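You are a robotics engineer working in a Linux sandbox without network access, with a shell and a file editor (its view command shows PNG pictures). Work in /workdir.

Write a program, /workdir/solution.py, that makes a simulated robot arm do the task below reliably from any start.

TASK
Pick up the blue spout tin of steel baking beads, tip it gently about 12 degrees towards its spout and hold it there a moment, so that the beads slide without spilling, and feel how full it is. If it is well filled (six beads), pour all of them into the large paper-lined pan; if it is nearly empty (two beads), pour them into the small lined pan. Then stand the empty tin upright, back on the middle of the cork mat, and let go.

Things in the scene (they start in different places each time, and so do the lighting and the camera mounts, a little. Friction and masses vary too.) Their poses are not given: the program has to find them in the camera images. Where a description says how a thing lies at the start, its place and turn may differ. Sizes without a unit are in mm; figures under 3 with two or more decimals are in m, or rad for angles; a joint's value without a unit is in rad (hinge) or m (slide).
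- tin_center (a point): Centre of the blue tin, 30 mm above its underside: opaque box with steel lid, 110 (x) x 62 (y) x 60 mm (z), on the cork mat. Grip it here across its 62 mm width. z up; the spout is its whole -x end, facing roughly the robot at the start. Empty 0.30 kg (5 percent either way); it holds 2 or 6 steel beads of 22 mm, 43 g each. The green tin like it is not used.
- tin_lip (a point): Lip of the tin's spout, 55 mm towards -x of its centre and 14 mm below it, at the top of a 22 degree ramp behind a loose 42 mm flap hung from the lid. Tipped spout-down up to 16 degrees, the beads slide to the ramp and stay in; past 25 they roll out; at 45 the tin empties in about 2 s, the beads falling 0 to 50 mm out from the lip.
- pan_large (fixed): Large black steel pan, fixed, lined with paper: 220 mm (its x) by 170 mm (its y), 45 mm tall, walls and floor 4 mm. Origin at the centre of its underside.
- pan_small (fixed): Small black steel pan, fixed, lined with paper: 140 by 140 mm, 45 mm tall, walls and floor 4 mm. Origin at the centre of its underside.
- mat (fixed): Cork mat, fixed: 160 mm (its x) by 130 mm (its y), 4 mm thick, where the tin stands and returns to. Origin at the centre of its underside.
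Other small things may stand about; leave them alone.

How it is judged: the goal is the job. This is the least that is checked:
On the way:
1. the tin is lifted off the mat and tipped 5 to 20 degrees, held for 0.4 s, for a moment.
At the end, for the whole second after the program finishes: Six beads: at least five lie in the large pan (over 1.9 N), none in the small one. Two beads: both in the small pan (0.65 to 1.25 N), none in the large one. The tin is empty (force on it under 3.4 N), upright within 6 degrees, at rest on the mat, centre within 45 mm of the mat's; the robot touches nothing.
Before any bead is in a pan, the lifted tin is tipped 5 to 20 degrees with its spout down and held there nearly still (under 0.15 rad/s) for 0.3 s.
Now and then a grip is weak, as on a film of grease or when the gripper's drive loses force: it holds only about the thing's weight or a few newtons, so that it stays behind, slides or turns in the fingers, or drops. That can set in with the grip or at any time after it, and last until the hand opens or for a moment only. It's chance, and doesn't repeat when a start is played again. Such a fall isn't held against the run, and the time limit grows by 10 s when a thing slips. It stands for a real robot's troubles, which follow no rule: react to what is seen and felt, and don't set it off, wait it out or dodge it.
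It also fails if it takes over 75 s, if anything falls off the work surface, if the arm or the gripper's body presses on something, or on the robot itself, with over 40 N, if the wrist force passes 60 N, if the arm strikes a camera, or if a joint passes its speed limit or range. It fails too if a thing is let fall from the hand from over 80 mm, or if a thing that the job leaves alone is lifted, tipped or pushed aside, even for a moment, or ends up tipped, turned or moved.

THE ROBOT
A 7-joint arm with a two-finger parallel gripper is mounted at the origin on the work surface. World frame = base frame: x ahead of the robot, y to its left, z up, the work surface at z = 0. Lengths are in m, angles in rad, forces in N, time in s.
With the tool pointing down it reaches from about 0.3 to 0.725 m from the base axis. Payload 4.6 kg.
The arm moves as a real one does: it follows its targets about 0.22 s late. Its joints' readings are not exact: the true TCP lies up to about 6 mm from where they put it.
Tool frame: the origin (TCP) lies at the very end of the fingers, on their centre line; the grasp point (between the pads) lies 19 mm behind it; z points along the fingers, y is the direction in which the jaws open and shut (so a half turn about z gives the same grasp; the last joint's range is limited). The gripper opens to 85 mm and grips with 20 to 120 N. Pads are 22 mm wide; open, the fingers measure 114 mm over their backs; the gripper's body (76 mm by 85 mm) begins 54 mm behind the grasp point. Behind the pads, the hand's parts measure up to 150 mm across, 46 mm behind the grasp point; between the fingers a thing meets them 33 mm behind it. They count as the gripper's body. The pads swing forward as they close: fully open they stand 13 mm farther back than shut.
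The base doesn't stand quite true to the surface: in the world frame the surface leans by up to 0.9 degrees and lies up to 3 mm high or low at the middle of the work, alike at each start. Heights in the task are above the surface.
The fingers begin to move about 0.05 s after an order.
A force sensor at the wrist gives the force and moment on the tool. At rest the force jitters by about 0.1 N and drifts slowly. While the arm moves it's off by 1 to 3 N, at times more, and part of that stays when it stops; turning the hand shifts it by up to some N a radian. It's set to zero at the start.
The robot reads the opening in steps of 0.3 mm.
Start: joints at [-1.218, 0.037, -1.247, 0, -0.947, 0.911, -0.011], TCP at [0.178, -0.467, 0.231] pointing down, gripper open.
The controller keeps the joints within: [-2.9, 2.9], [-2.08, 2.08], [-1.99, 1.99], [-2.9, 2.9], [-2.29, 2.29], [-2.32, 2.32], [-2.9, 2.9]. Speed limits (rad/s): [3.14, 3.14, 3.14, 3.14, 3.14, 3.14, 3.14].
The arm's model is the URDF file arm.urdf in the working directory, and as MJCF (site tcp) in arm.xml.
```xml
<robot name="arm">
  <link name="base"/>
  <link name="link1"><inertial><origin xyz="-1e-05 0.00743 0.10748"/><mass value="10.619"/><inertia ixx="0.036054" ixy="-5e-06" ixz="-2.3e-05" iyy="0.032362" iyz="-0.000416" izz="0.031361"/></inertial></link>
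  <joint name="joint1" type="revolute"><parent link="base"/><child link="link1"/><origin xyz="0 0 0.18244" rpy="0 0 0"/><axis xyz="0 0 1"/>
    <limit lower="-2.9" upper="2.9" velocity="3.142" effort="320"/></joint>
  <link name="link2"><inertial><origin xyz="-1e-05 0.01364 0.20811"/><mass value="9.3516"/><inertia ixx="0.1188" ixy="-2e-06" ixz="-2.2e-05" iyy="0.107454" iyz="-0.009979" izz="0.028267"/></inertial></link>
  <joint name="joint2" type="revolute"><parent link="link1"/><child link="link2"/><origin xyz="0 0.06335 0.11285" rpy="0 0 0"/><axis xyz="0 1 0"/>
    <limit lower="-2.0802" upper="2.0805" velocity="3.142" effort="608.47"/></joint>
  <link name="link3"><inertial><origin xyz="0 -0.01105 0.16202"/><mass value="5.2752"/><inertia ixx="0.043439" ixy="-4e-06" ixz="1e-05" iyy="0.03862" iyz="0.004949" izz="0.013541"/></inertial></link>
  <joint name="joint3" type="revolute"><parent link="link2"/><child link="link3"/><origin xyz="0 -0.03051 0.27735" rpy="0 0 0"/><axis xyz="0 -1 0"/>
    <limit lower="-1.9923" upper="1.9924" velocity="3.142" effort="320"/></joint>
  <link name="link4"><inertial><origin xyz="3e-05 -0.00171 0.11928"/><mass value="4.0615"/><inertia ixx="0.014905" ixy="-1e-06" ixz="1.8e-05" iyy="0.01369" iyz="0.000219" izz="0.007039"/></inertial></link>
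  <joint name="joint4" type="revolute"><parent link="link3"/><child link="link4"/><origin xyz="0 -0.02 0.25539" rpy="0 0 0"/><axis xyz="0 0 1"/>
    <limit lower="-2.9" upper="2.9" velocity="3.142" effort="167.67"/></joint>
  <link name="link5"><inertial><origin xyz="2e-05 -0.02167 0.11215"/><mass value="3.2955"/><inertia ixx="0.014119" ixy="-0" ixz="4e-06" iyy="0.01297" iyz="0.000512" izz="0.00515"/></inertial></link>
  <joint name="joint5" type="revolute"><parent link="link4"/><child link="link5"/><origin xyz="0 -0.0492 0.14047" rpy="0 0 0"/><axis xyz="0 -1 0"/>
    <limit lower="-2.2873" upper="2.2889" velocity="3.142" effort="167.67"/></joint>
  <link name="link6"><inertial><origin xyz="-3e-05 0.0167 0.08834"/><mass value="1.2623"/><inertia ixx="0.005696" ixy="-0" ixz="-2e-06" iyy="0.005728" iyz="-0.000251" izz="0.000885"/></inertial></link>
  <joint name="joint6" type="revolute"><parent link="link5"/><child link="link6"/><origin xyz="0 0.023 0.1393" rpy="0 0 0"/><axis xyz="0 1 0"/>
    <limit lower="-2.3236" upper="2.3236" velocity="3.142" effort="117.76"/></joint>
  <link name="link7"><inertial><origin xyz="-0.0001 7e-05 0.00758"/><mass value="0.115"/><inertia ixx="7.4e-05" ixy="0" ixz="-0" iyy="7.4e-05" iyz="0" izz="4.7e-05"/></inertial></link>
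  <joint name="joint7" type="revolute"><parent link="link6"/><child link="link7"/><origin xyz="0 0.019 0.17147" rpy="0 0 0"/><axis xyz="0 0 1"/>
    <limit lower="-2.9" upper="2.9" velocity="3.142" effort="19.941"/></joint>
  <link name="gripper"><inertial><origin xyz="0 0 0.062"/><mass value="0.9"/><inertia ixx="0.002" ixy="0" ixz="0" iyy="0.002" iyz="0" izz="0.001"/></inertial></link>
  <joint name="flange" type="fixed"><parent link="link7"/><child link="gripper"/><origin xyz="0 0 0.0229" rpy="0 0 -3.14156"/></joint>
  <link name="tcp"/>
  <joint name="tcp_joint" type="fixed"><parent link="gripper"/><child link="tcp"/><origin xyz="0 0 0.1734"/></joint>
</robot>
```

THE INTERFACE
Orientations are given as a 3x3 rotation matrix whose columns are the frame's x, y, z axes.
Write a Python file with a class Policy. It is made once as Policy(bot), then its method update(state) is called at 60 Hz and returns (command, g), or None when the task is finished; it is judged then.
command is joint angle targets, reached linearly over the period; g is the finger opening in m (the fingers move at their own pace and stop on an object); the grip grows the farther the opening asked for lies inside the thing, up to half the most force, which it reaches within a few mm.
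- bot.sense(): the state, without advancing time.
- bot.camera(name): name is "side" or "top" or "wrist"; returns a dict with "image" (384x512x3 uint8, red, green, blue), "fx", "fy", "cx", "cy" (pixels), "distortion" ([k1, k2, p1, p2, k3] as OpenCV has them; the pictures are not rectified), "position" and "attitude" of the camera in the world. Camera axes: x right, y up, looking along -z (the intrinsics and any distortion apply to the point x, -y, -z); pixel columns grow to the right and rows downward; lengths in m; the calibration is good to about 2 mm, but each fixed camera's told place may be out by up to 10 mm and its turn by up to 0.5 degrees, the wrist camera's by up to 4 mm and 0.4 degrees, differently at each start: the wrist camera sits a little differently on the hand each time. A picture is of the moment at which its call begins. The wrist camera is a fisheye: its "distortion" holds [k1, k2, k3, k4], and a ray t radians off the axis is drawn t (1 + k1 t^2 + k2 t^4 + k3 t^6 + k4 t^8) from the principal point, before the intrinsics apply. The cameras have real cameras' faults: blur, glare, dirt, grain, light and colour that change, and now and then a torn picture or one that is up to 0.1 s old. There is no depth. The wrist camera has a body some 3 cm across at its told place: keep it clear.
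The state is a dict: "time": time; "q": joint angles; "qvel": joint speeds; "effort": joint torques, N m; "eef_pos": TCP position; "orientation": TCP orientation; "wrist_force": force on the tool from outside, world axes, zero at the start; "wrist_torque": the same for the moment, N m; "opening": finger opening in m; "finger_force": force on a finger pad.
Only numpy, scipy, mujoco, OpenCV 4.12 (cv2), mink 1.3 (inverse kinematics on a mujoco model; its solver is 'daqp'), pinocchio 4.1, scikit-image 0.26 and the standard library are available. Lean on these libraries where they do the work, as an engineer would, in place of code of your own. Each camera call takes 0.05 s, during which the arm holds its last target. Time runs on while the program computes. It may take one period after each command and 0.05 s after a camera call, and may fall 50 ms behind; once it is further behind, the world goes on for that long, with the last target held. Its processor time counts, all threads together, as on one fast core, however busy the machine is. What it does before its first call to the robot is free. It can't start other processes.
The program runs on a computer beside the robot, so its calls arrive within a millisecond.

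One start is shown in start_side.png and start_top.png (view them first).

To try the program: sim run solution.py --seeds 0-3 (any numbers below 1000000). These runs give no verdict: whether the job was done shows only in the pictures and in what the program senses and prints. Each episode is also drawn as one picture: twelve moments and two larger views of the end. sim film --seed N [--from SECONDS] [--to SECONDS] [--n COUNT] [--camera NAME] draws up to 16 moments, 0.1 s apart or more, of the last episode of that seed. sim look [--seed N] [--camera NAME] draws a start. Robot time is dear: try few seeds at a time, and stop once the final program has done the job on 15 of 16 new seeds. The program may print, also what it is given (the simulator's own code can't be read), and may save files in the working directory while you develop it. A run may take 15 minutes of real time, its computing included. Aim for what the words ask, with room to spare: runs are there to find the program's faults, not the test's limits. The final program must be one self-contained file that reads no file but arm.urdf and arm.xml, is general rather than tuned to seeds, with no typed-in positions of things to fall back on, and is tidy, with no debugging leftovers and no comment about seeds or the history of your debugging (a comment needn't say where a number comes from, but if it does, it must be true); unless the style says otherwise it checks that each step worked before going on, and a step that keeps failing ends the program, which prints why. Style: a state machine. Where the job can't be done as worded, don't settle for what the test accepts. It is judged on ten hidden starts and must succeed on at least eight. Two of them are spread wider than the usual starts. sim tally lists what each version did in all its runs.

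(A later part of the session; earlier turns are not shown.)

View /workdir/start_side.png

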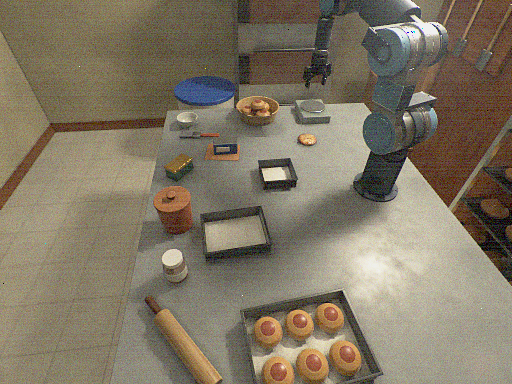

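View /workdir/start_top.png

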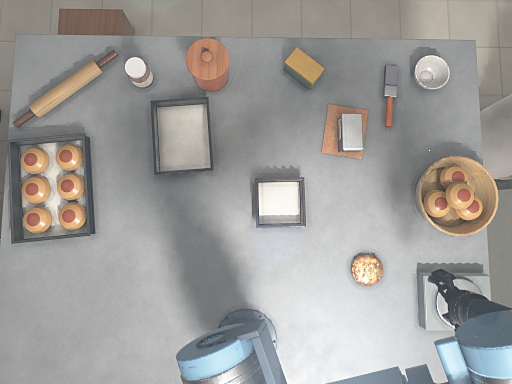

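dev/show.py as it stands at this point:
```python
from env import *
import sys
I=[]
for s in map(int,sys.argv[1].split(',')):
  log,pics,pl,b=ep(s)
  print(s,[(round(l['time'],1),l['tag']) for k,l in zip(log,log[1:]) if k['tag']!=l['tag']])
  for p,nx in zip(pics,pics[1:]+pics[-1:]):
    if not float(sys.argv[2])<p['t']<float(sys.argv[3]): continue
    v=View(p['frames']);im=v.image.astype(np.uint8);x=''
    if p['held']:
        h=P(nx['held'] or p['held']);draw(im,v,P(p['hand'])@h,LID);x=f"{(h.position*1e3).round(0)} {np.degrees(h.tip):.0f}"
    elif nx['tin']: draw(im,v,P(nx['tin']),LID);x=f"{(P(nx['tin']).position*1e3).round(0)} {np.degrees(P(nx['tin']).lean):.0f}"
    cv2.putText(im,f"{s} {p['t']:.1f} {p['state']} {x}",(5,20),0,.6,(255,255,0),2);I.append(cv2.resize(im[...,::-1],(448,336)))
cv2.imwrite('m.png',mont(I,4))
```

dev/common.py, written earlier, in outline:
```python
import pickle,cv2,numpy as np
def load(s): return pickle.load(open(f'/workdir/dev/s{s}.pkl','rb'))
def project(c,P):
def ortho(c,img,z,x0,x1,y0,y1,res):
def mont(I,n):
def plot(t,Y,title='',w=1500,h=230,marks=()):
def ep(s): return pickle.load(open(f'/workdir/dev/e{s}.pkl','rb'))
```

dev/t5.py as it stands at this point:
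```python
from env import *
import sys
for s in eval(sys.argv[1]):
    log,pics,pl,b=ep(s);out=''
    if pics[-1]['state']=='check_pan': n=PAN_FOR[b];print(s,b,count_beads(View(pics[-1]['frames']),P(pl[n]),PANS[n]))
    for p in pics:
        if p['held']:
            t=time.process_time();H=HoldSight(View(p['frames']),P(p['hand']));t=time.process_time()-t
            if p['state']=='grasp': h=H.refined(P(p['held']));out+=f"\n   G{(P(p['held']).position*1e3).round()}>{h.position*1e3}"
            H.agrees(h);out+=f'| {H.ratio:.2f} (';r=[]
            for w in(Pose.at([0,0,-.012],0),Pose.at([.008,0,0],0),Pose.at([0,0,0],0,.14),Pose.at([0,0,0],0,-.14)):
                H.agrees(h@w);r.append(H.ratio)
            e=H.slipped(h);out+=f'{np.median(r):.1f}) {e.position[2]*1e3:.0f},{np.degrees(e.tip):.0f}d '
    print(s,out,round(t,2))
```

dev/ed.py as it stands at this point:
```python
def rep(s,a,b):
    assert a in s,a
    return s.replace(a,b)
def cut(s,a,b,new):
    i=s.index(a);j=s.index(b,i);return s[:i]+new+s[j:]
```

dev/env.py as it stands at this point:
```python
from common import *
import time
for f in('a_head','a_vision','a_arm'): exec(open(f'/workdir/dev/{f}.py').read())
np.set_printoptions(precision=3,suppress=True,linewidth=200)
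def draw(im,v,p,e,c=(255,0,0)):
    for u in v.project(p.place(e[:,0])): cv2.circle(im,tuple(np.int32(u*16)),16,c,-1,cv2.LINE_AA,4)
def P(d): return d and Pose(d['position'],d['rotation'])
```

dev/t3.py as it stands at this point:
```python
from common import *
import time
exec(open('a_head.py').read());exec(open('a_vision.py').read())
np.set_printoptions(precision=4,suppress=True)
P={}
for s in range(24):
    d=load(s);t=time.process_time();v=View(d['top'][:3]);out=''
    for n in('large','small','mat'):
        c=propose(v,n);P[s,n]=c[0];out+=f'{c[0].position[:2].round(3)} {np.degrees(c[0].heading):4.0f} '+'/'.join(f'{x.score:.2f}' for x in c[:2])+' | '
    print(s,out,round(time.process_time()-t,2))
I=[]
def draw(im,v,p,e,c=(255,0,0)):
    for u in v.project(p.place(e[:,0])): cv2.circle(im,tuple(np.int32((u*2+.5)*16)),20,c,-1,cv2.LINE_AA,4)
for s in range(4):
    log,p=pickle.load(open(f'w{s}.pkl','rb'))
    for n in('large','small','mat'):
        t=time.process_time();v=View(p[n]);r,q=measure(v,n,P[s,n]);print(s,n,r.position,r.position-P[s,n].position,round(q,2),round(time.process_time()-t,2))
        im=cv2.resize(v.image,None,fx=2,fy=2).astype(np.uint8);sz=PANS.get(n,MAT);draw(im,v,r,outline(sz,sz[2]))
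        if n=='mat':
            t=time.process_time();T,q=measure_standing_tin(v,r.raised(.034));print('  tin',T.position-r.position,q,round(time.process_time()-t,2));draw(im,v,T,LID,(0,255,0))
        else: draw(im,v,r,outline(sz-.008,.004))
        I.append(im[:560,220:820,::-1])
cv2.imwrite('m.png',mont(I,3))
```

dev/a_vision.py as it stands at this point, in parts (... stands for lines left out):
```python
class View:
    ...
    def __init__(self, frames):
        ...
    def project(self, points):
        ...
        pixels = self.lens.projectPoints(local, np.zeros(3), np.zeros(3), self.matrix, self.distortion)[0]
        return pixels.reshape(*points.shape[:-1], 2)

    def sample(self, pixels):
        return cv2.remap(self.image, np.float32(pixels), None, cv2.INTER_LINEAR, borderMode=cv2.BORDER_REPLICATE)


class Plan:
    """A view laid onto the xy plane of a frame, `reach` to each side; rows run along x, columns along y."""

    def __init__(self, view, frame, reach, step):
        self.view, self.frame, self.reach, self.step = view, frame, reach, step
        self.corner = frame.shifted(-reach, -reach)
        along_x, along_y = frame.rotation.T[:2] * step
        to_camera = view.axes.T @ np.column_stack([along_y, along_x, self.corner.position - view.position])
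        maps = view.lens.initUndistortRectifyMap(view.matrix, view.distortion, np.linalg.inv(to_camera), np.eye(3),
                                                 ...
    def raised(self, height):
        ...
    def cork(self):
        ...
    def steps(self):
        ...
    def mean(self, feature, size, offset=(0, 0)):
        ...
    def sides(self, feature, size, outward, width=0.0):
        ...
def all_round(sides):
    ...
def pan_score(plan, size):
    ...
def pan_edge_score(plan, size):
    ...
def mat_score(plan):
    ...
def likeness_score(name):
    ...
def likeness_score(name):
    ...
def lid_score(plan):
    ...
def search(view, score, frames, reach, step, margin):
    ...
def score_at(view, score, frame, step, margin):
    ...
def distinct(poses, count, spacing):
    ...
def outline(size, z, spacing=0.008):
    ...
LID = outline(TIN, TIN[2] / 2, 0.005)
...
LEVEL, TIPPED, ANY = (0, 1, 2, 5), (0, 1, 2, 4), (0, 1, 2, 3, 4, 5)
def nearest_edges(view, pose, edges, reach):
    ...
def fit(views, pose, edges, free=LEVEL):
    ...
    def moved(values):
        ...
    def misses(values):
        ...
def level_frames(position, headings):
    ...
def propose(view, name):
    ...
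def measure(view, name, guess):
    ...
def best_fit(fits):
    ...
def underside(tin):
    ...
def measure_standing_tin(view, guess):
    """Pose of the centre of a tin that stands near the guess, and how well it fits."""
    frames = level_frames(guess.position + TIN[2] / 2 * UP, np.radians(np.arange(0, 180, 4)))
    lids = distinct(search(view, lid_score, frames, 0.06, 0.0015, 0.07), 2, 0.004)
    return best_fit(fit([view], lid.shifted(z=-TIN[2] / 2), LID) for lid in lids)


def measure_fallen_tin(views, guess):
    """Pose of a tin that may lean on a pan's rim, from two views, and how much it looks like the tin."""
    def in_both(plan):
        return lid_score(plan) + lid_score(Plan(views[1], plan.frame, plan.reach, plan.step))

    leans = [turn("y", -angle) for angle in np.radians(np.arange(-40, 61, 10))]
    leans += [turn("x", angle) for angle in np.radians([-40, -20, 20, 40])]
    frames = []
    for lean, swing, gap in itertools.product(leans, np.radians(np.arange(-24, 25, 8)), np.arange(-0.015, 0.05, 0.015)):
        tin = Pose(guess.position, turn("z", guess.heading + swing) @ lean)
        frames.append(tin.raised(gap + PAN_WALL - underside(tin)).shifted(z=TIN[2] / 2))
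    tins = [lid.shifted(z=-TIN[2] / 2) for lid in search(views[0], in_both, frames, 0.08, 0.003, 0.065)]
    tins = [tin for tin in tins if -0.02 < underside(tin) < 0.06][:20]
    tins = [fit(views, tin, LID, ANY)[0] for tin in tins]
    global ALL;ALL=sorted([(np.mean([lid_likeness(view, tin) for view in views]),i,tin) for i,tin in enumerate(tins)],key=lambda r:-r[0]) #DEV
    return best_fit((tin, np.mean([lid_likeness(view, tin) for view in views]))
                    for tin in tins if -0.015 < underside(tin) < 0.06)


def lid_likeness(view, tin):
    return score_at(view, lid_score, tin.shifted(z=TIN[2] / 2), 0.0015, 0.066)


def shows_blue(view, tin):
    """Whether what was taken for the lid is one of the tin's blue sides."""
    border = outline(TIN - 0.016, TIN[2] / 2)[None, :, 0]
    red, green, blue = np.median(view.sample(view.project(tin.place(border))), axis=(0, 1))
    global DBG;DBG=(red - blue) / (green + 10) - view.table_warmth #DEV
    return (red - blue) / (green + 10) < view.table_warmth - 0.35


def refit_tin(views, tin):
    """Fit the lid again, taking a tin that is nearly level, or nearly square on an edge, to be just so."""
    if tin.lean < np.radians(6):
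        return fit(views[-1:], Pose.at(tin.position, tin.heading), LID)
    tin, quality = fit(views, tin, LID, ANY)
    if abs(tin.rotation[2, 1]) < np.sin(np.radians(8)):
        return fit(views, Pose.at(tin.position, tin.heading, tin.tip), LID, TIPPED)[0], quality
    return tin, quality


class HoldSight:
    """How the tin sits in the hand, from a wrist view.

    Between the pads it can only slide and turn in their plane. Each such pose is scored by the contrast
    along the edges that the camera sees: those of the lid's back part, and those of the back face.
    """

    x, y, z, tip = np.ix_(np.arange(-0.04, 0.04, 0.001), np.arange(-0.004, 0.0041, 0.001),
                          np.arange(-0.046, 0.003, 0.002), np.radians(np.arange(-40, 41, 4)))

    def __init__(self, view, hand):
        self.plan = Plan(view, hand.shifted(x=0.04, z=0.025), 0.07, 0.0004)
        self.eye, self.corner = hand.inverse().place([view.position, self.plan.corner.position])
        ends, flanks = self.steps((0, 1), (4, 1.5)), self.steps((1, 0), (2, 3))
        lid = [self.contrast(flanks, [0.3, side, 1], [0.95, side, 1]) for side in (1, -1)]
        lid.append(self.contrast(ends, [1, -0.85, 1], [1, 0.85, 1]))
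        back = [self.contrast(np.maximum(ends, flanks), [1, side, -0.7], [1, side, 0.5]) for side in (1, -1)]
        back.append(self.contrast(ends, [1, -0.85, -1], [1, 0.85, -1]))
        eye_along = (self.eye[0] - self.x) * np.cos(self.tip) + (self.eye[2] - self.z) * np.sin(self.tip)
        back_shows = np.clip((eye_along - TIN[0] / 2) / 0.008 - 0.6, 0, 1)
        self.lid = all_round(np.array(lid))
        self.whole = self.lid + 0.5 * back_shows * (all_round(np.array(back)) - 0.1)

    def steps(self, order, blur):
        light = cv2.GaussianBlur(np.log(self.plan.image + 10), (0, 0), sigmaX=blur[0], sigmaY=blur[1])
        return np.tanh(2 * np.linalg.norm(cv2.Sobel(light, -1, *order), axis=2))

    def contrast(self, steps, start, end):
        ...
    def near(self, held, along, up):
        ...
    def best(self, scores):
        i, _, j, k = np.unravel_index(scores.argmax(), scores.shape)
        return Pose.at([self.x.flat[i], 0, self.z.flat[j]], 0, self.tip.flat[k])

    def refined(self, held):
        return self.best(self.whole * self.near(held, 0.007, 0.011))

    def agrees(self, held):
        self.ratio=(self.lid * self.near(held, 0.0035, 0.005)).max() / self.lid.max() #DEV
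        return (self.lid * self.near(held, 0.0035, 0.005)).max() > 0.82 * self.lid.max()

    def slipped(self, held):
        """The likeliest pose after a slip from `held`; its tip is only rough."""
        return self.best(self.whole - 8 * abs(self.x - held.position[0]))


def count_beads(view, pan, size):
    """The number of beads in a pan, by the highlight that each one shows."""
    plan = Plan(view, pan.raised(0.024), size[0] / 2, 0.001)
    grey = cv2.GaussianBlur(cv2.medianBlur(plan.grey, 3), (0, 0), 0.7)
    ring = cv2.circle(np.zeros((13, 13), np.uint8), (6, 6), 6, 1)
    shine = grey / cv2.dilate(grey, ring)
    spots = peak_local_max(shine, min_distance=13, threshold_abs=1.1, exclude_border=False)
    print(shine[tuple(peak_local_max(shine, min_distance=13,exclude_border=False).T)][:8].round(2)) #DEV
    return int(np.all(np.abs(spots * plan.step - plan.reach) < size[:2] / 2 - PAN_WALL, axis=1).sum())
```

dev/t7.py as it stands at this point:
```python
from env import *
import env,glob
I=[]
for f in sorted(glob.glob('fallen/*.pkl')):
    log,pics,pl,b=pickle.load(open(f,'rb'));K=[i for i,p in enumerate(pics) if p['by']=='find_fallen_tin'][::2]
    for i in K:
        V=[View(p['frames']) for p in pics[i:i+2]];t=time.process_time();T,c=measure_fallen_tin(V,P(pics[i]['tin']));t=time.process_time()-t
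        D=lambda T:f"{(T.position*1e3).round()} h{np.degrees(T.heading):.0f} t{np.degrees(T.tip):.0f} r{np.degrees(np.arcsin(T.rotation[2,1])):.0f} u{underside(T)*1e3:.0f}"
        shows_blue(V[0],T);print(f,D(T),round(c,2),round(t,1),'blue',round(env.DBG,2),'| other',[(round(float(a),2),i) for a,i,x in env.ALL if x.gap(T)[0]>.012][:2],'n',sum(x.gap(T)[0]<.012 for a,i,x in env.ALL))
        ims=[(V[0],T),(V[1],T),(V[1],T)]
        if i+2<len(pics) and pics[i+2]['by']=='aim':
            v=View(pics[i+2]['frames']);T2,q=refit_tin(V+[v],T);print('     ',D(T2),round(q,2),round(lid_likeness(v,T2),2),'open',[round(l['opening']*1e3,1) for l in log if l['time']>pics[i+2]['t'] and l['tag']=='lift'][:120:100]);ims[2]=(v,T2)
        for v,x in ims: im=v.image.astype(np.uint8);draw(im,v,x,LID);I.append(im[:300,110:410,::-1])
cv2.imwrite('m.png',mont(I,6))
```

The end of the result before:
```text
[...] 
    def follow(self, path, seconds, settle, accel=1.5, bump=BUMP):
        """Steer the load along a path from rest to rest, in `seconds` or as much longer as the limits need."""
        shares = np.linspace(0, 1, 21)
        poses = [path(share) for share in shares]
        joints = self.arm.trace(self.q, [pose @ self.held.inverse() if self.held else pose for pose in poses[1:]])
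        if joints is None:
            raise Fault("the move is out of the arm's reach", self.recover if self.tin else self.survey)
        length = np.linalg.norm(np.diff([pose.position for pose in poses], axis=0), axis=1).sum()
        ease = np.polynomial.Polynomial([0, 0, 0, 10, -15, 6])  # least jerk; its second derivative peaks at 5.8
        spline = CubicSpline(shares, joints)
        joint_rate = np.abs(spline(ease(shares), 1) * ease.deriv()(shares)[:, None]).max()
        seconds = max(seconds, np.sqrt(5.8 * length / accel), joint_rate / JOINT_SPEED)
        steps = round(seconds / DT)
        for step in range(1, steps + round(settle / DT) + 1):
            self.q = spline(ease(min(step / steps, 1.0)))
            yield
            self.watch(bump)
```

```bash
cd /workdir/dev; for s in 0 2 15; do cp e$s.pkl fallen/b$s.pkl; done; python show.py 15 20 46; python - <<'E'
from common import *
a=cv2.imread('m.png');b=np.vstack(traces(15,24,44,250));cv2.imwrite('m2.png',np.vstack([a,cv2.resize(b,(a.shape[1],b.shape[0]))]))
E
python show.py 0 10 70; python t5.py "[0,1,2,3,15,19,20,21]"
```

View /workdir/dev/m.png

View /workdir/dev/m2.png

```text
15 [(0.4, 'find_pans'), (4.1, 'find_tin'), (5.7, 'aim'), (7.0, 'grasp'), (11.5, 'lift'), (13.7, 'feel'), (17.3, 'carry'), (20.0, 'recover'), (20.6, 'let_go'), (21.8, 'find_fallen_tin'), (23.9, 'aim'), (26.1, 'grasp'), (30.4, 'lift'), (32.6, 'carry'), (35.3, 'pour'), (41.6, 'recover'), (42.2, 'let_go'), (43.4, 'find_fallen_tin')]
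0 [(0.5, 'find_pans'), (4.5, 'find_tin'), (6.9, 'aim'), (8.2, 'grasp'), (12.7, 'lift'), (14.9, 'feel'), (18.5, 'carry'), (22.6, 'recover'), (23.2, 'bring_back'), (24.7, 'recover'), (25.3, 'lift'), (27.4, 'carry'), (29.0, 'pour'), (31.5, 'recover'), (32.1, 'let_go'), (33.3, 'find_fallen_tin'), (35.4, 'aim'), (38.3, 'find_fallen_tin'), (41.2, 'aim'), (43.4, 'grasp'), (47.9, 'lift'), (50.1, 'recover'), (50.8, 'bring_back'), (54.4, 'set_down'), (56.9, 'let_go'), (58.1, 'check_tin'), (59.0, 'aim'), (60.2, 'grasp'), (64.7, 'lift'), (67.0, 'recover')]
0 
   G[ 0. -0. -5.]>[  1.   0. -10.]| 0.95 (0.7) -10,0d | 0.94 (0.7) -8,0d | 0.96 (0.6) -8,0d | 0.48 (0.4) -14,36d | 0.47 (0.3) -14,36d | 0.66 (0.5) -18,40d | 0.63 (0.5) -18,40d | 0.66 (0.5) -18,40d 
   G[-0.  0. -7.]>[ 4.  0. -2.]| 0.83 (0.8) -6,4d | 0.75 (0.6) -6,4d | 0.77 (0.6) -6,4d | 0.89 (0.6) -12,28d 
   G[ 0. -0. -6.]>[  1.   0. -10.]| 0.87 (0.6) -10,0d | 0.81 (0.5) -14,32d | 0.82 (0.5) -14,32d | 0.81 (0.5) -14,32d | 0.80 (0.5) -14,32d  0.08
[1.8  1.77 1.67 1.64 1.62 1.53 1.02 1.02]
1 6 6
1 
   G[-0.  0. -6.]>[ 2.  0. -4.]| 0.99 (0.7) -4,0d 
   G[-0.  0. -6.]>[ 3.  0. -6.]| 1.00 (0.8) -6,0d | 1.00 (0.7) -6,0d | 1.00 (0.7) -10,4d | 0.99 (0.7) -6,0d | 1.00 (0.6) -4,0d | 0.98 (0.7) -6,0d | 1.00 (0.7) -4,0d  0.07
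[1.35 1.31 1.06 1.04 1.03 1.02 1.02 1.01]
2 2 2
2 
   G[-0. -0. -6.]>[ 3.  0. -8.]| 1.00 (0.7) -8,0d | 1.00 (0.6) -6,0d | 1.00 (0.7) -8,0d | 0.99 (0.9) -10,4d | 1.00 (0.6) -8,4d 
   G[ 0.  0. -6.]>[ 1.  0. -6.]| 0.95 (0.7) -8,4d | 1.00 (0.8) -6,4d | 1.00 (0.7) -8,4d  0.07
[1.6  1.49 1.05 1.05 1.03 1.03 1.03 1.03]
3 2 2
3 
   G[-0.  0. -6.]>[ 1.  0. -6.]| 0.99 (0.7) -6,0d | 1.00 (0.8) -6,0d | 0.89 (0.8) -22,0d | 0.92 (0.8) -22,0d | 0.90 (0.9) -16,0d | 0.94 (0.8) -16,0d | 0.74 (0.7) -16,0d | 0.91 (0.9) -16,0d | 0.86 (0.8) -18,0d  0.08
15 
   G[-0.  0. -6.]>[ 4.  0. -4.]| 0.98 (0.8) -8,4d | 0.96 (0.7) -8,4d | 0.85 (0.6) -6,4d 
   G[ 0.  1. -6.]>[ 1.  0. -4.]| 1.00 (0.9) -10,4d | 0.88 (0.8) -4,4d | 1.00 (0.8) -6,4d  0.07
[1.9  1.69 1.56 1.48 1.36 1.28 1.02 1.02]
19 6 6
19 
   G[-0.  0. -6.]>[ 0.  0. -8.]| 1.00 (0.7) -8,0d | 1.00 (0.6) -8,0d | 0.95 (0.7) -2,0d | 0.94 (0.9) -10,-4d | 0.98 (0.8) -12,-4d | 0.94 (0.7) -6,-4d 
   G[-1.  0. -6.]>[1. 0. 2.]| 0.96 (0.7) -2,4d | 0.98 (0.8) -2,4d | 0.95 (0.7) -4,4d  0.07
[1.71 1.67 1.06 1.03 1.03 1.02 1.02 1.02]
20 2 2
20 
   G[-0. -0. -6.]>[ 3.  0. -6.]| 0.99 (0.8) -6,0d | 0.99 (0.8) -8,4d | 0.99 (0.7) -6,0d | 0.46 (0.6) -38,0d | 0.41 (0.5) -38,0d 
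   G[-0. -0. -6.]>[ 3.  0. -6.]| 1.00 (0.8) -6,0d | 0.98 (0.7) -6,0d | 1.00 (0.8) -8,4d | 0.92 (0.7) -4,0d | 1.00 (0.8) -8,4d | 0.99 (0.8) -8,4d  0.07
[1.97 1.95 1.94 1.89 1.83 1.81 1.03 1.02]
21 6 6
21 
   G[-0. -0. -6.]>[ 3.  0. -2.]| 1.00 (0.7) -6,4d | 1.00 (0.8) -6,4d | 0.94 (0.7) -4,0d | 0.98 (0.7) 0,-4d 
   G[-1.  0. -6.]>[ 1.  0. -4.]| 1.00 (0.7) -4,0d | 0.92 (0.8) -2,0d | 0.95 (0.8) -4,0d | 0.94 (0.7) 0,0d | 0.94 (0.8) -4,0d | 0.98 (0.8) -4,0d  0.07
```

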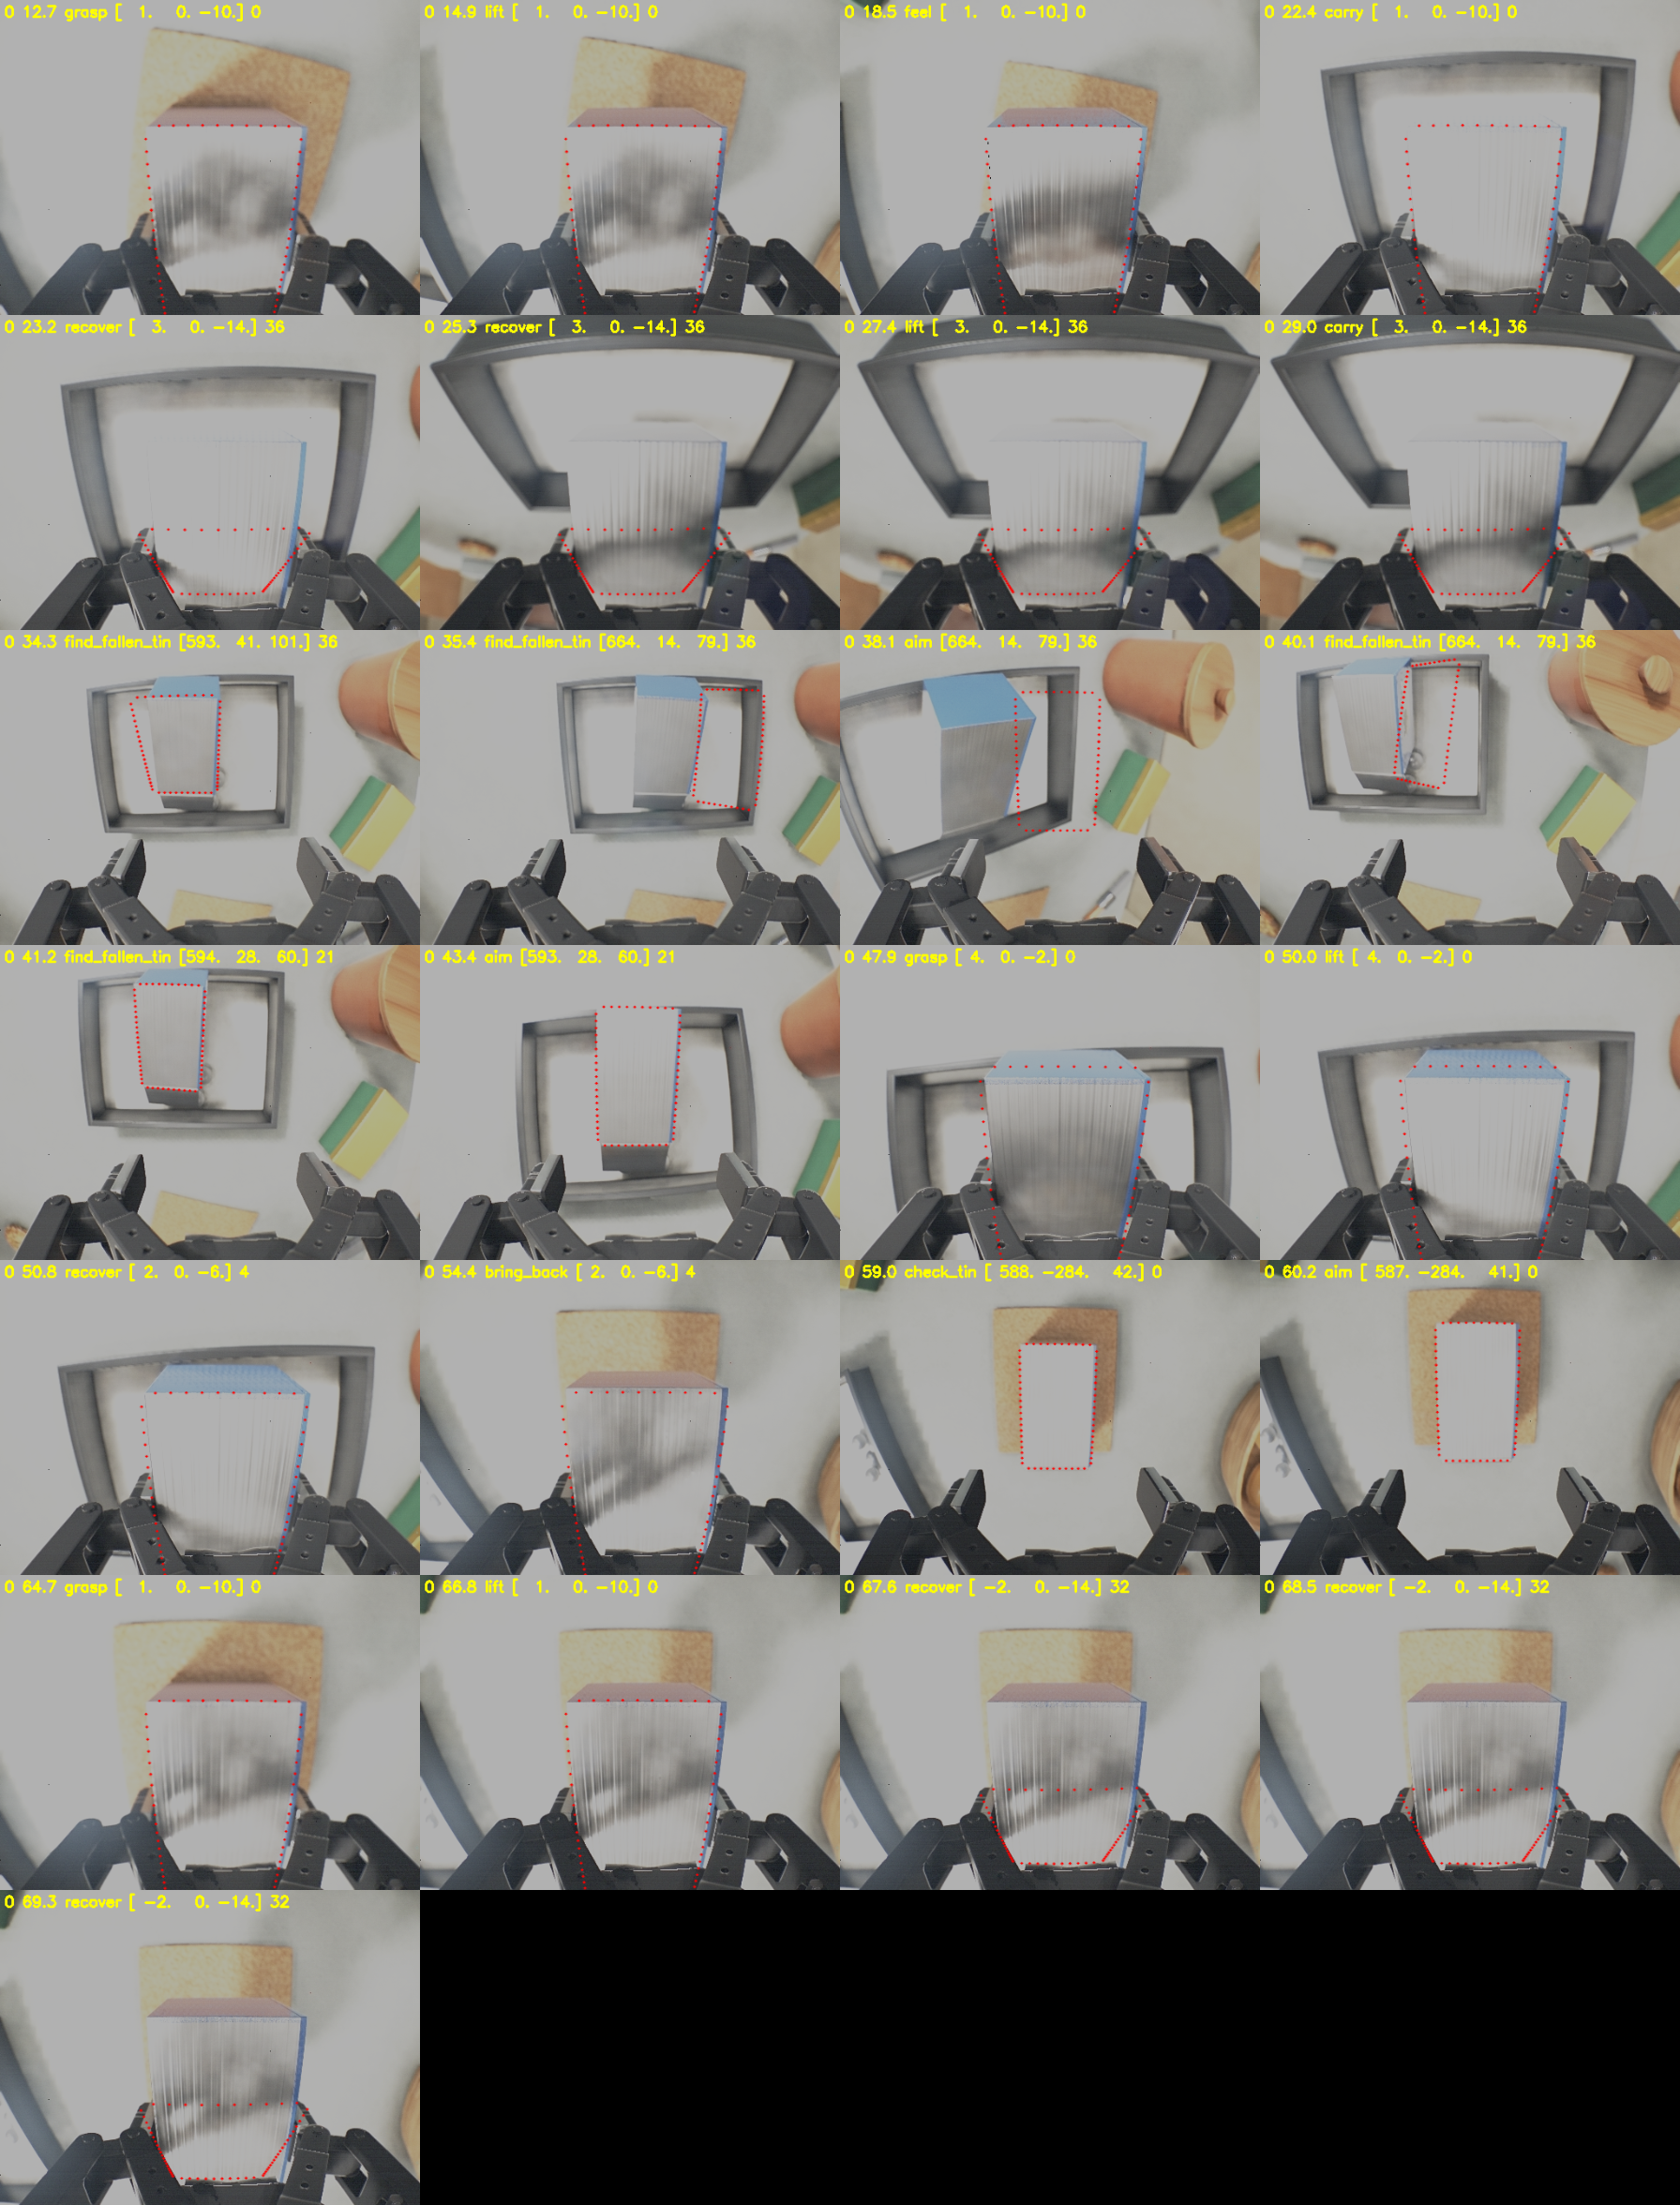

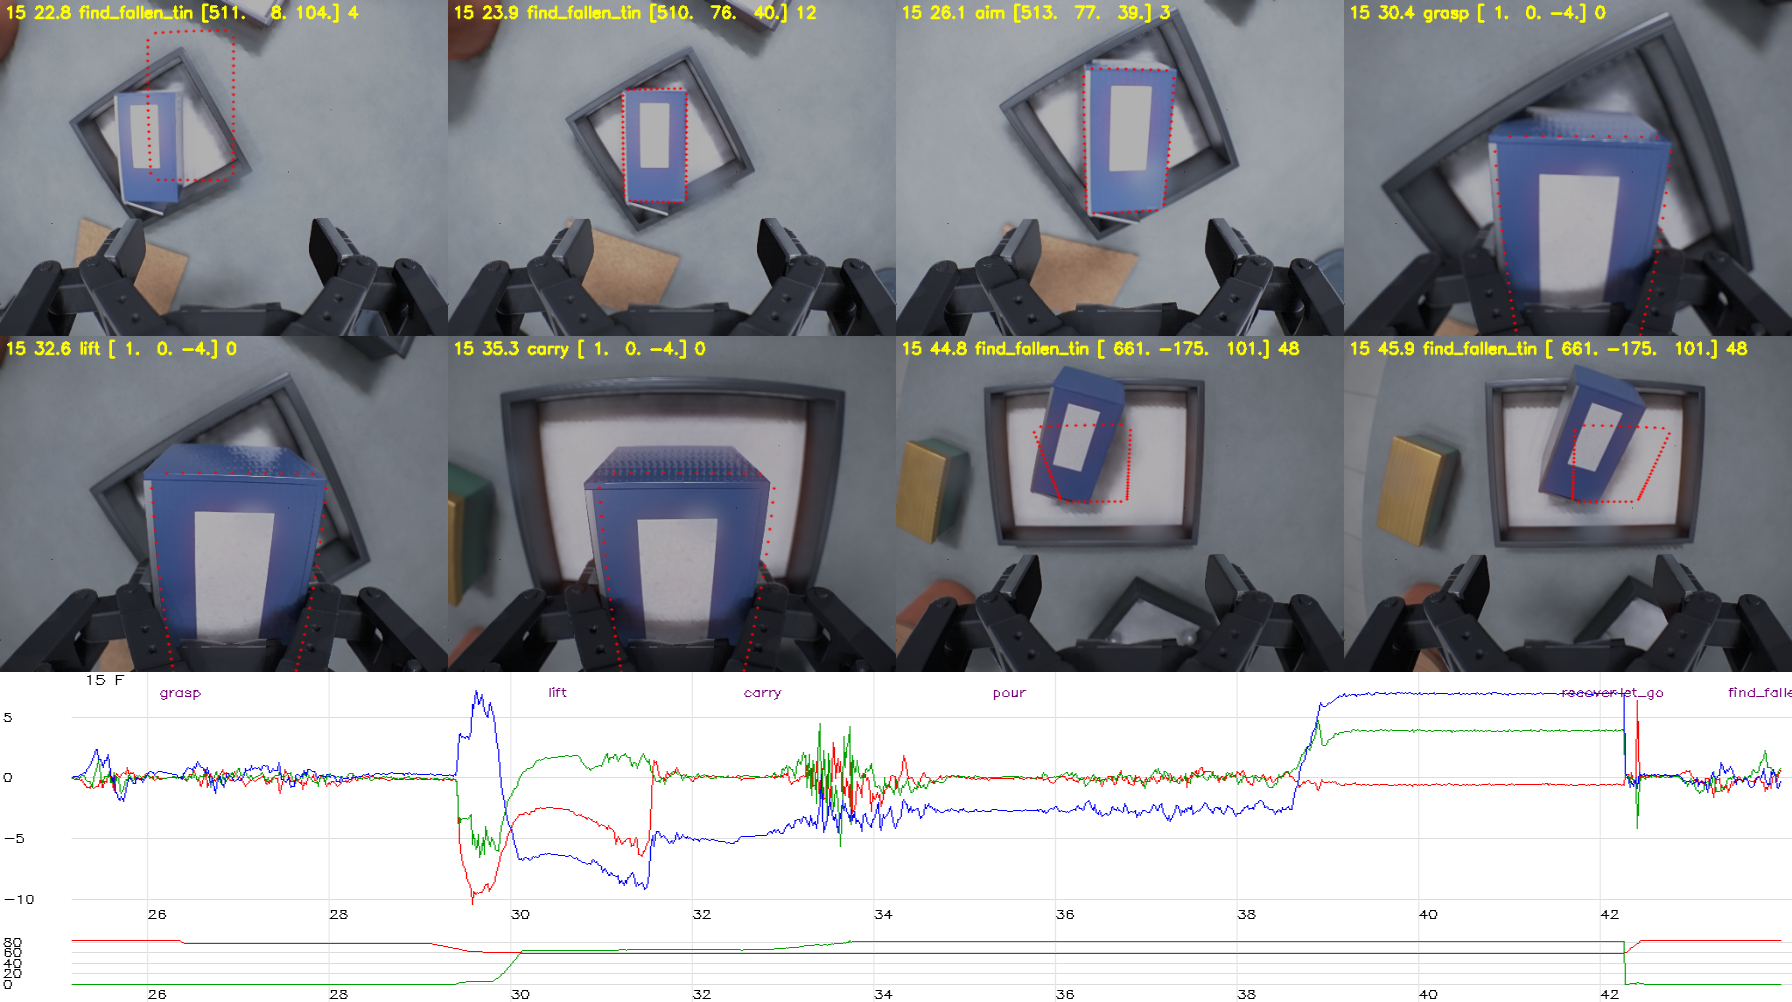

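```bash
cd /workdir/dev; python - <<'E'
from ed import *
s=open('a_vision.py').read()
s=cut(s,"def measure_fallen_tin","def refit_tin",'''def measure_fallen_tin(views, guess):
    """Pose of a tin that may lean on a pan's rim, from two views, and how much it looks like the tin."""
    def in_both(plan):
        return lid_score(plan) + lid_score(Plan(views[1], plan.frame, plan.reach, plan.step))

    def can_rest(tin):
        return -0.015 < underside(tin) < 0.06

    leans = [turn("y", -angle) for angle in np.radians(np.arange(-40, 61, 10))]
    leans += [turn("x", angle) for angle in np.radians([-40, -20, 20, 40])]
    tins = []
    for lean in leans:
        frames = []
        for swing, gap in itertools.product(np.radians(np.arange(-24, 25, 6)), np.arange(-0.015, 0.05, 0.015)):
            tin = Pose(guess.position, turn("z", guess.heading + swing) @ lean)
            frames.append(tin.raised(gap + PAN_WALL - underside(tin)).shifted(z=TIN[2] / 2))
        rough = (lid.shifted(z=-TIN[2] / 2) for lid in search(views[0], in_both, frames, 0.08, 0.003, 0.065))
        tins += [fit(views, tin, LID, ANY)[0] for tin in itertools.islice(filter(can_rest, rough), 3)]
    global ALL;ALL=sorted([(np.mean([tin_likeness(view, tin) for view in views]),i,tin) for i,tin in enumerate(tins)],key=lambda r:-r[0]) #DEV
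    return best_fit((tin, np.mean([tin_likeness(view, tin) for view in views])) for tin in filter(can_rest, tins))


def tin_likeness(view, tin):
    """A lid's outline, and blue on the walls below it wherever they face the camera."""
    walls = outline(TIN, TIN[2] / 2 - 0.008)
    normals = np.cross(UP, walls[:, 1])
    sight = tin.inverse().place(view.position) - walls[:, 0]
    facing = ((normals * sight).sum(1) > 0.25 * np.linalg.norm(sight, axis=1)) & (normals[:, 0] > -0.5)
    blue = view.blue_share(tin.place(walls[facing, 0])) if facing.any() else 0.7
    return score_at(view, lid_score, tin.shifted(z=TIN[2] / 2), 0.0015, 0.066) + 0.3 * (blue - 0.7)


def on_its_side(view, tin):
    """Whether what was taken for the lid is one of the tin's blue walls."""
    return view.blue_share(tin.place(outline(TIN - 0.016, TIN[2] / 2)[:, 0])) > 0.6


''')
s=rep(s,'''

class Plan:''','''
    def blue_share(self, points):
        red, green, blue = self.sample(self.project(points)[None])[0].T
        global DBG;DBG=np.percentile((red - blue) / (green + 10) - self.table_warmth,60) #DEV
        return np.mean((red - blue) / (green + 10) < self.table_warmth - 0.2)


class Plan:''')
s=rep(s,'''        return np.tanh(2 * np.linalg.norm(cv2.Sobel(light, -1, *order), axis=2))
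''','''        steps = np.tanh(2 * np.linalg.norm(cv2.Sobel(light, -1, *order), axis=2))
        steps[:round((self.FINGERS_END - self.corner[0]) / self.plan.step)] = 0
        return steps
''')
s=rep(s,"    x, y, z, tip = np.ix_","    FINGERS_END = 0.026  # the part of the plan in which the fingers show is ignored\n    x, y, z, tip = np.ix_")
s=rep(s,"np.arange(-0.004, 0.0041, 0.001)","np.arange(-0.005, 0.0051, 0.001)");s=rep(s,"np.arange(-40, 41, 4)","np.arange(-32, 33, 4)")
s=rep(s,"[0.3, side, 1]","[0.5, side, 1]")
s=cut(s,"    def agrees","def count_beads",'''    def evidence_against(self, held):
        """How much better the lid shows elsewhere; a burnt-out picture gives next to none."""
        return self.lid.max() - max((self.lid * self.near(held, 0.0035, 0.005)).max(), 0.3)

    def slipped(self, held):
        """The likeliest pose after a slip from `held`; its tip is only rough."""
        return self.best(self.whole - 8 * abs(self.x - held.position[0]) - 0.3 * abs(self.tip - held.tip))


''')
open('a_vision.py','w').write(s)
E
sed -i 's/shows_blue/on_its_side/g;s/lid_likeness/tin_likeness/' a_policy.py t7.py
cat > t5.py <<'E'
from env import *
import sys,env
for s in eval(sys.argv[1]):
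    log,pics,pl,b=ep(s);out=''
    for p in pics:
        if p['by']=='aim': on_its_side(View(p['frames']),P(p['tin']));out+=f' blue{env.DBG:.2f}'
        if p['held']:
            H=HoldSight(View(p['frames']),P(p['hand']))
            if p['state']=='grasp': h=H.refined(P(p['held']));out+=f"\n   G{h.position*1e3}"
            out+=f'| {H.evidence_against(h):.2f} ('
            r=[H.evidence_against(h@w) for w in(Pose.at([0,0,-.02],0),Pose.at([.008,0,0],0),Pose.at([0,0,0],0,.2),Pose.at([0,0,0],0,-.2))]
            e=H.slipped(h);out+=f'{np.median(r):.2f}) {e.position[2]*1e3:.0f},{np.degrees(e.tip):.0f}d '
    print(s,out)
E
python t5.py "[0,1,2,3,8,9,10,11,12,13,14,15,16,17,18,19,20,21]"; python t7.py
```

```text
0  blue-0.03
   G[  1.   0. -10.]| 0.00 (0.20) -10,0d | 0.01 (0.18) -6,0d | 0.01 (0.15) -8,0d | 0.05 (0.05) 2,16d | 0.03 (0.03) 2,16d | 0.00 (0.14) -6,0d | 0.00 (0.15) -6,0d | 0.00 (0.17) -6,0d  blue-0.08 blue0.01
   G[ 3.  0. -4.]| 0.01 (0.12) -6,4d | 0.05 (0.12) -6,4d | 0.04 (0.12) -6,4d | 0.02 (0.19) -10,0d  blue-0.03
   G[  1.   0. -10.]| 0.00 (0.18) -10,0d | 0.00 (0.19) -8,0d | 0.00 (0.20) -8,0d | 0.00 (0.20) -8,0d | 0.00 (0.20) -8,0d 
1  blue-0.07
   G[ 2.  0. -4.]| 0.00 (0.31) -4,0d  blue-0.05
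   G[ 3.  0. -6.]| 0.01 (0.37) -6,0d | 0.00 (0.28) -6,0d | 0.00 (0.27) -10,4d | 0.11 (0.37) -6,0d | 0.02 (0.40) -4,0d | 0.10 (0.36) 0,0d | 0.12 (0.33) -4,0d 
2  blue-0.00
   G[ 3.  0. -8.]| 0.00 (0.40) -8,0d | 0.00 (0.39) -8,0d | 0.00 (0.31) -8,0d | 0.02 (0.39) -10,4d | 0.00 (0.45) -6,0d  blue-0.02
   G[ 1.  0. -6.]| 0.01 (0.43) -8,4d | 0.00 (0.45) -8,4d | 0.00 (0.39) -8,4d 
3  blue0.02
   G[ 1.  0. -6.]| 0.01 (0.32) -6,0d | 0.01 (0.30) -6,0d | 0.11 (0.21) -22,0d | 0.09 (0.25) -22,0d | 0.04 (0.10) -16,0d | 0.07 (0.19) -16,0d | 0.29 (0.30) -14,0d | 0.08 (0.16) -16,0d | 0.12 (0.24) -18,0d 
8  blue-0.04
   G[ 3.  0. -6.]| 0.00 (0.36) -6,0d | 0.02 (0.33) -6,0d | 0.01 (0.35) -10,4d | 0.01 (0.28) -8,0d | 0.04 (0.36) -8,4d | 0.01 (0.29) -8,0d | 0.03 (0.31) -4,0d 
9  blue-0.06
   G[ 2.  0. -4.]| 0.01 (0.37) -4,0d | 0.01 (0.32) -6,0d | 0.01 (0.38) -6,0d | 0.00 (0.34) -8,4d | 0.00 (0.46) -4,0d | 0.00 (0.35) -8,4d | 0.02 (0.38) -4,0d 
10  blue-0.06
   G[ 2.  0. -2.]| 0.00 (0.30) -2,0d | 0.03 (0.23) -2,0d | 0.02 (0.44) -6,4d | 0.00 (0.40) 2,0d | 0.00 (0.43) -2,0d | 0.00 (0.41) 2,0d | 0.00 (0.41) -2,0d 
11  blue-0.06
   G[1. 0. 0.]| 0.00 (0.35) 0,0d | 0.00 (0.36) 0,0d | 0.00 (0.37) -6,0d | 0.04 (0.27) -6,0d | 0.03 (0.19) -2,0d | 0.07 (0.27) -6,0d | 0.01 (0.34) 0,0d 
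12  blue-0.03
   G[ 3.  0. -6.]| 0.00 (0.36) -6,0d | 0.00 (0.39) -10,4d | 0.01 (0.25) -10,4d | 0.00 (0.45) -6,0d | 0.00 (0.48) -8,0d | 0.00 (0.45) -6,0d | 0.00 (0.41) -6,0d 
13  blue-0.02
   G[ 0.  0. -4.]| 0.00 (0.34) -8,4d | 0.00 (0.35) -8,4d | 0.00 (0.29) -10,4d | 0.00 (0.44) -10,4d | 0.01 (0.43) -4,0d | 0.00 (0.43) -10,4d | 0.02 (0.34) -6,0d 
14  blue-0.07
   G[ 3.  0. -4.]| 0.00 (0.36) -4,0d | 0.02 (0.30) -4,0d  blue-0.07
   G[ 3.  0. -4.]| 0.01 (0.32) -4,0d | 0.02 (0.29) -4,0d | 0.03 (0.32) -2,0d | 0.11 (0.44) 2,4d | 0.01 (0.36) -4,0d | 0.13 (0.47) 2,4d | 0.02 (0.25) -4,0d 
15  blue0.01
   G[ 4.  0. -4.]| 0.01 (0.44) -8,4d | 0.01 (0.41) -8,4d | 0.06 (0.25) -4,0d  blue-0.42
   G[-1.  0. -6.]| 0.02 (0.33) -10,4d | 0.08 (0.34) -4,4d | 0.07 (0.39) -6,4d 
16  blue-0.03
   G[ 3.  0. -6.]| 0.00 (0.33) -6,0d | 0.02 (0.18) -4,0d | 0.02 (0.31) -6,0d  blue-0.06
   G[ 3.  0. -4.]| 0.03 (0.18) -4,0d | 0.00 (0.25) -4,0d | 0.00 (0.27) -6,0d | 0.02 (0.33) -4,0d | 0.00 (0.27) -6,0d | 0.06 (0.26) -4,0d 
17  blue-0.04
   G[ 0.  0. -4.]| 0.03 (0.36) -4,0d | 0.00 (0.31) -4,0d | 0.00 (0.29) -4,0d | 0.00 (0.45) -4,0d  blue-0.04
   G[ 1.  0. -6.]| 0.00 (0.42) -6,0d | 0.03 (0.31) -6,0d | 0.00 (0.43) -6,0d | 0.00 (0.36) -8,4d | 0.00 (0.42) -6,0d | 0.00 (0.32) -10,4d 
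18  blue-0.04
   G[ 1.  0. -6.]| 0.02 (0.41) -6,0d | 0.00 (0.29) -10,4d | 0.00 (0.35) -10,4d  blue-0.00
   G[3. 0. 0.]| 0.00 (0.28) 0,0d | 0.01 (0.33) -8,4d | 0.00 (0.40) -6,4d | 0.01 (0.20) -2,0d | 0.00 (0.39) -6,4d | 0.00 (0.32) -8,4d 
19  blue-0.01
   G[ 0.  0. -8.]| 0.00 (0.43) -8,0d | 0.00 (0.47) -8,0d | 0.05 (0.39) -2,0d | 0.05 (0.30) -10,-4d | 0.03 (0.35) -12,-4d | 0.00 (0.50) -10,0d  blue0.02
   G[ 0.  0. -4.]| 0.06 (0.41) -2,4d | 0.02 (0.25) -6,4d | 0.02 (0.46) -4,4d 
20  blue-0.05
   G[ 3.  0. -6.]| 0.00 (0.38) -6,0d | 0.00 (0.24) -6,0d | 0.00 (0.45) -6,0d | 0.45 (0.32) -38,0d | 0.61 (0.49) -38,0d  blue-0.06
   G[ 3.  0. -6.]| 0.00 (0.35) -6,0d | 0.00 (0.23) -6,0d | 0.00 (0.48) -2,0d | 0.00 (0.54) -6,0d | 0.00 (0.48) -2,0d | 0.02 (0.20) -6,0d 
21  blue-0.12
   G[ 1.  0. -2.]| 0.01 (0.32) -2,0d | 0.00 (0.26) -4,0d | 0.00 (0.34) -2,0d | 0.02 (0.21) -2,0d  blue-0.02
   G[ 0.  0. -2.]| 0.00 (0.31) -2,0d | 0.15 (0.20) -4,0d | 0.02 (0.22) -4,0d | 0.00 (0.31) -4,0d | 0.02 (0.22) -4,0d | 0.00 (0.24) -4,0d 
fallen/a16.pkl [ 534. -277.   35.] h22 t-2 r0 u3 0.9 2.1 blue -0.05 | other [(0.45, 1), (0.45, 0)] n 27
      [ 535. -276.   35.] h23 t0 r0 u5 1.0 0.8 open [61.5, 61.5]
fallen/a17.pkl [ 547. -365.   55.] h-102 t18 r0 u9 0.76 2.1 blue 0.01 | other [(0.61, 20), (0.6, 7)] n 4
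fallen/a17.pkl [ 548. -365.   57.] h-102 t19 r-0 u11 0.86 1.8 blue -0.03 | other [(0.66, 5), (0.66, 3)] n 15
      [ 548. -365.   57.] h-102 t19 r0 u11 0.96 0.63 open [61.5, 61.2]
fallen/a18.pkl [ 553. -139.   41.] h54 t-2 r-2 u8 0.93 2.2 blue 0.02 | other [(0.7, 25), (0.63, 1)] n 22
      [ 553. -138.   41.] h54 t0 r0 u11 1.0 0.81 open [61.5, 61.5]
fallen/a19.pkl [483. 248.  60.] h90 t37 r-4 u1 0.89 2.0 blue 0.01 | other [(0.67, 20), (0.67, 16)] n 23
      [481. 247.  58.] h92 t35 r0 u2 0.79 0.83 open [61.5, 61.5]
fallen/a21.pkl [619.  67.  63.] h-75 t33 r-1 u8 0.96 2.0 blue -0.0 | other [(0.57, 3), (0.56, 5)] n 27
      [619.  67.  63.] h-75 t32 r0 u8 0.98 0.81 open [61.5, 61.5]
fallen/b0.pkl [593.  28.  58.] h84 t21 r-0 u10 0.73 1.9 blue 0.01 | other [(0.59, 6), (0.59, 13)] n 5
      [593.  28.  59.] h84 t23 r0 u10 0.96 0.86 open [61.5, 61.5]
fallen/b0.pkl [596.  28.  65.] h82 t23 r-7 u13 0.59 2.0 blue -0.03 | other [(0.52, 17), (0.51, 7)] n 4
      [593.  28.  60.] h82 t21 r0 u13 0.81 0.42 open [61.5, 61.5]
fallen/b15.pkl [518.  86.  42.] h-49 t-12 r22 u-8 0.7 2.0 blue -0.29 | other [(0.63, 15), (0.63, 33)] n 9
      [515.  81.  41.] h-46 t-6 r14 u-1 0.71 0.6 open [59.7, 59.7]
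fallen/b15.pkl [ 680. -166.   57.] h-87 t29 r11 u-0 0.82 2.0 blue -0.37 | other [(0.66, 14), (0.66, 17)] n 8
fallen/b15.pkl [ 680. -166.   57.] h-87 t29 r10 u-1 0.82 2.0 blue -0.37 | other [(0.72, 9), (0.72, 8)] n 10
fallen/b15.pkl [ 680. -166.   57.] h-87 t29 r10 u-1 0.82 2.1 blue -0.37 | other [(0.71, 8), (0.71, 36)] n 9
fallen/b15.pkl [ 680. -166.   57.] h-87 t29 r10 u-1 0.82 2.1 blue -0.37 | other [(0.72, 8), (0.72, 9)] n 9
fallen/b2.pkl [517. 251.  59.] h82 t25 r-1 u8 0.89 2.1 blue -0.03 | other [(0.71, 3), (0.71, 6)] n 7
      [517. 252.  60.] h82 t24 r0 u10 0.96 0.82 open [61.5, 61.5]
```

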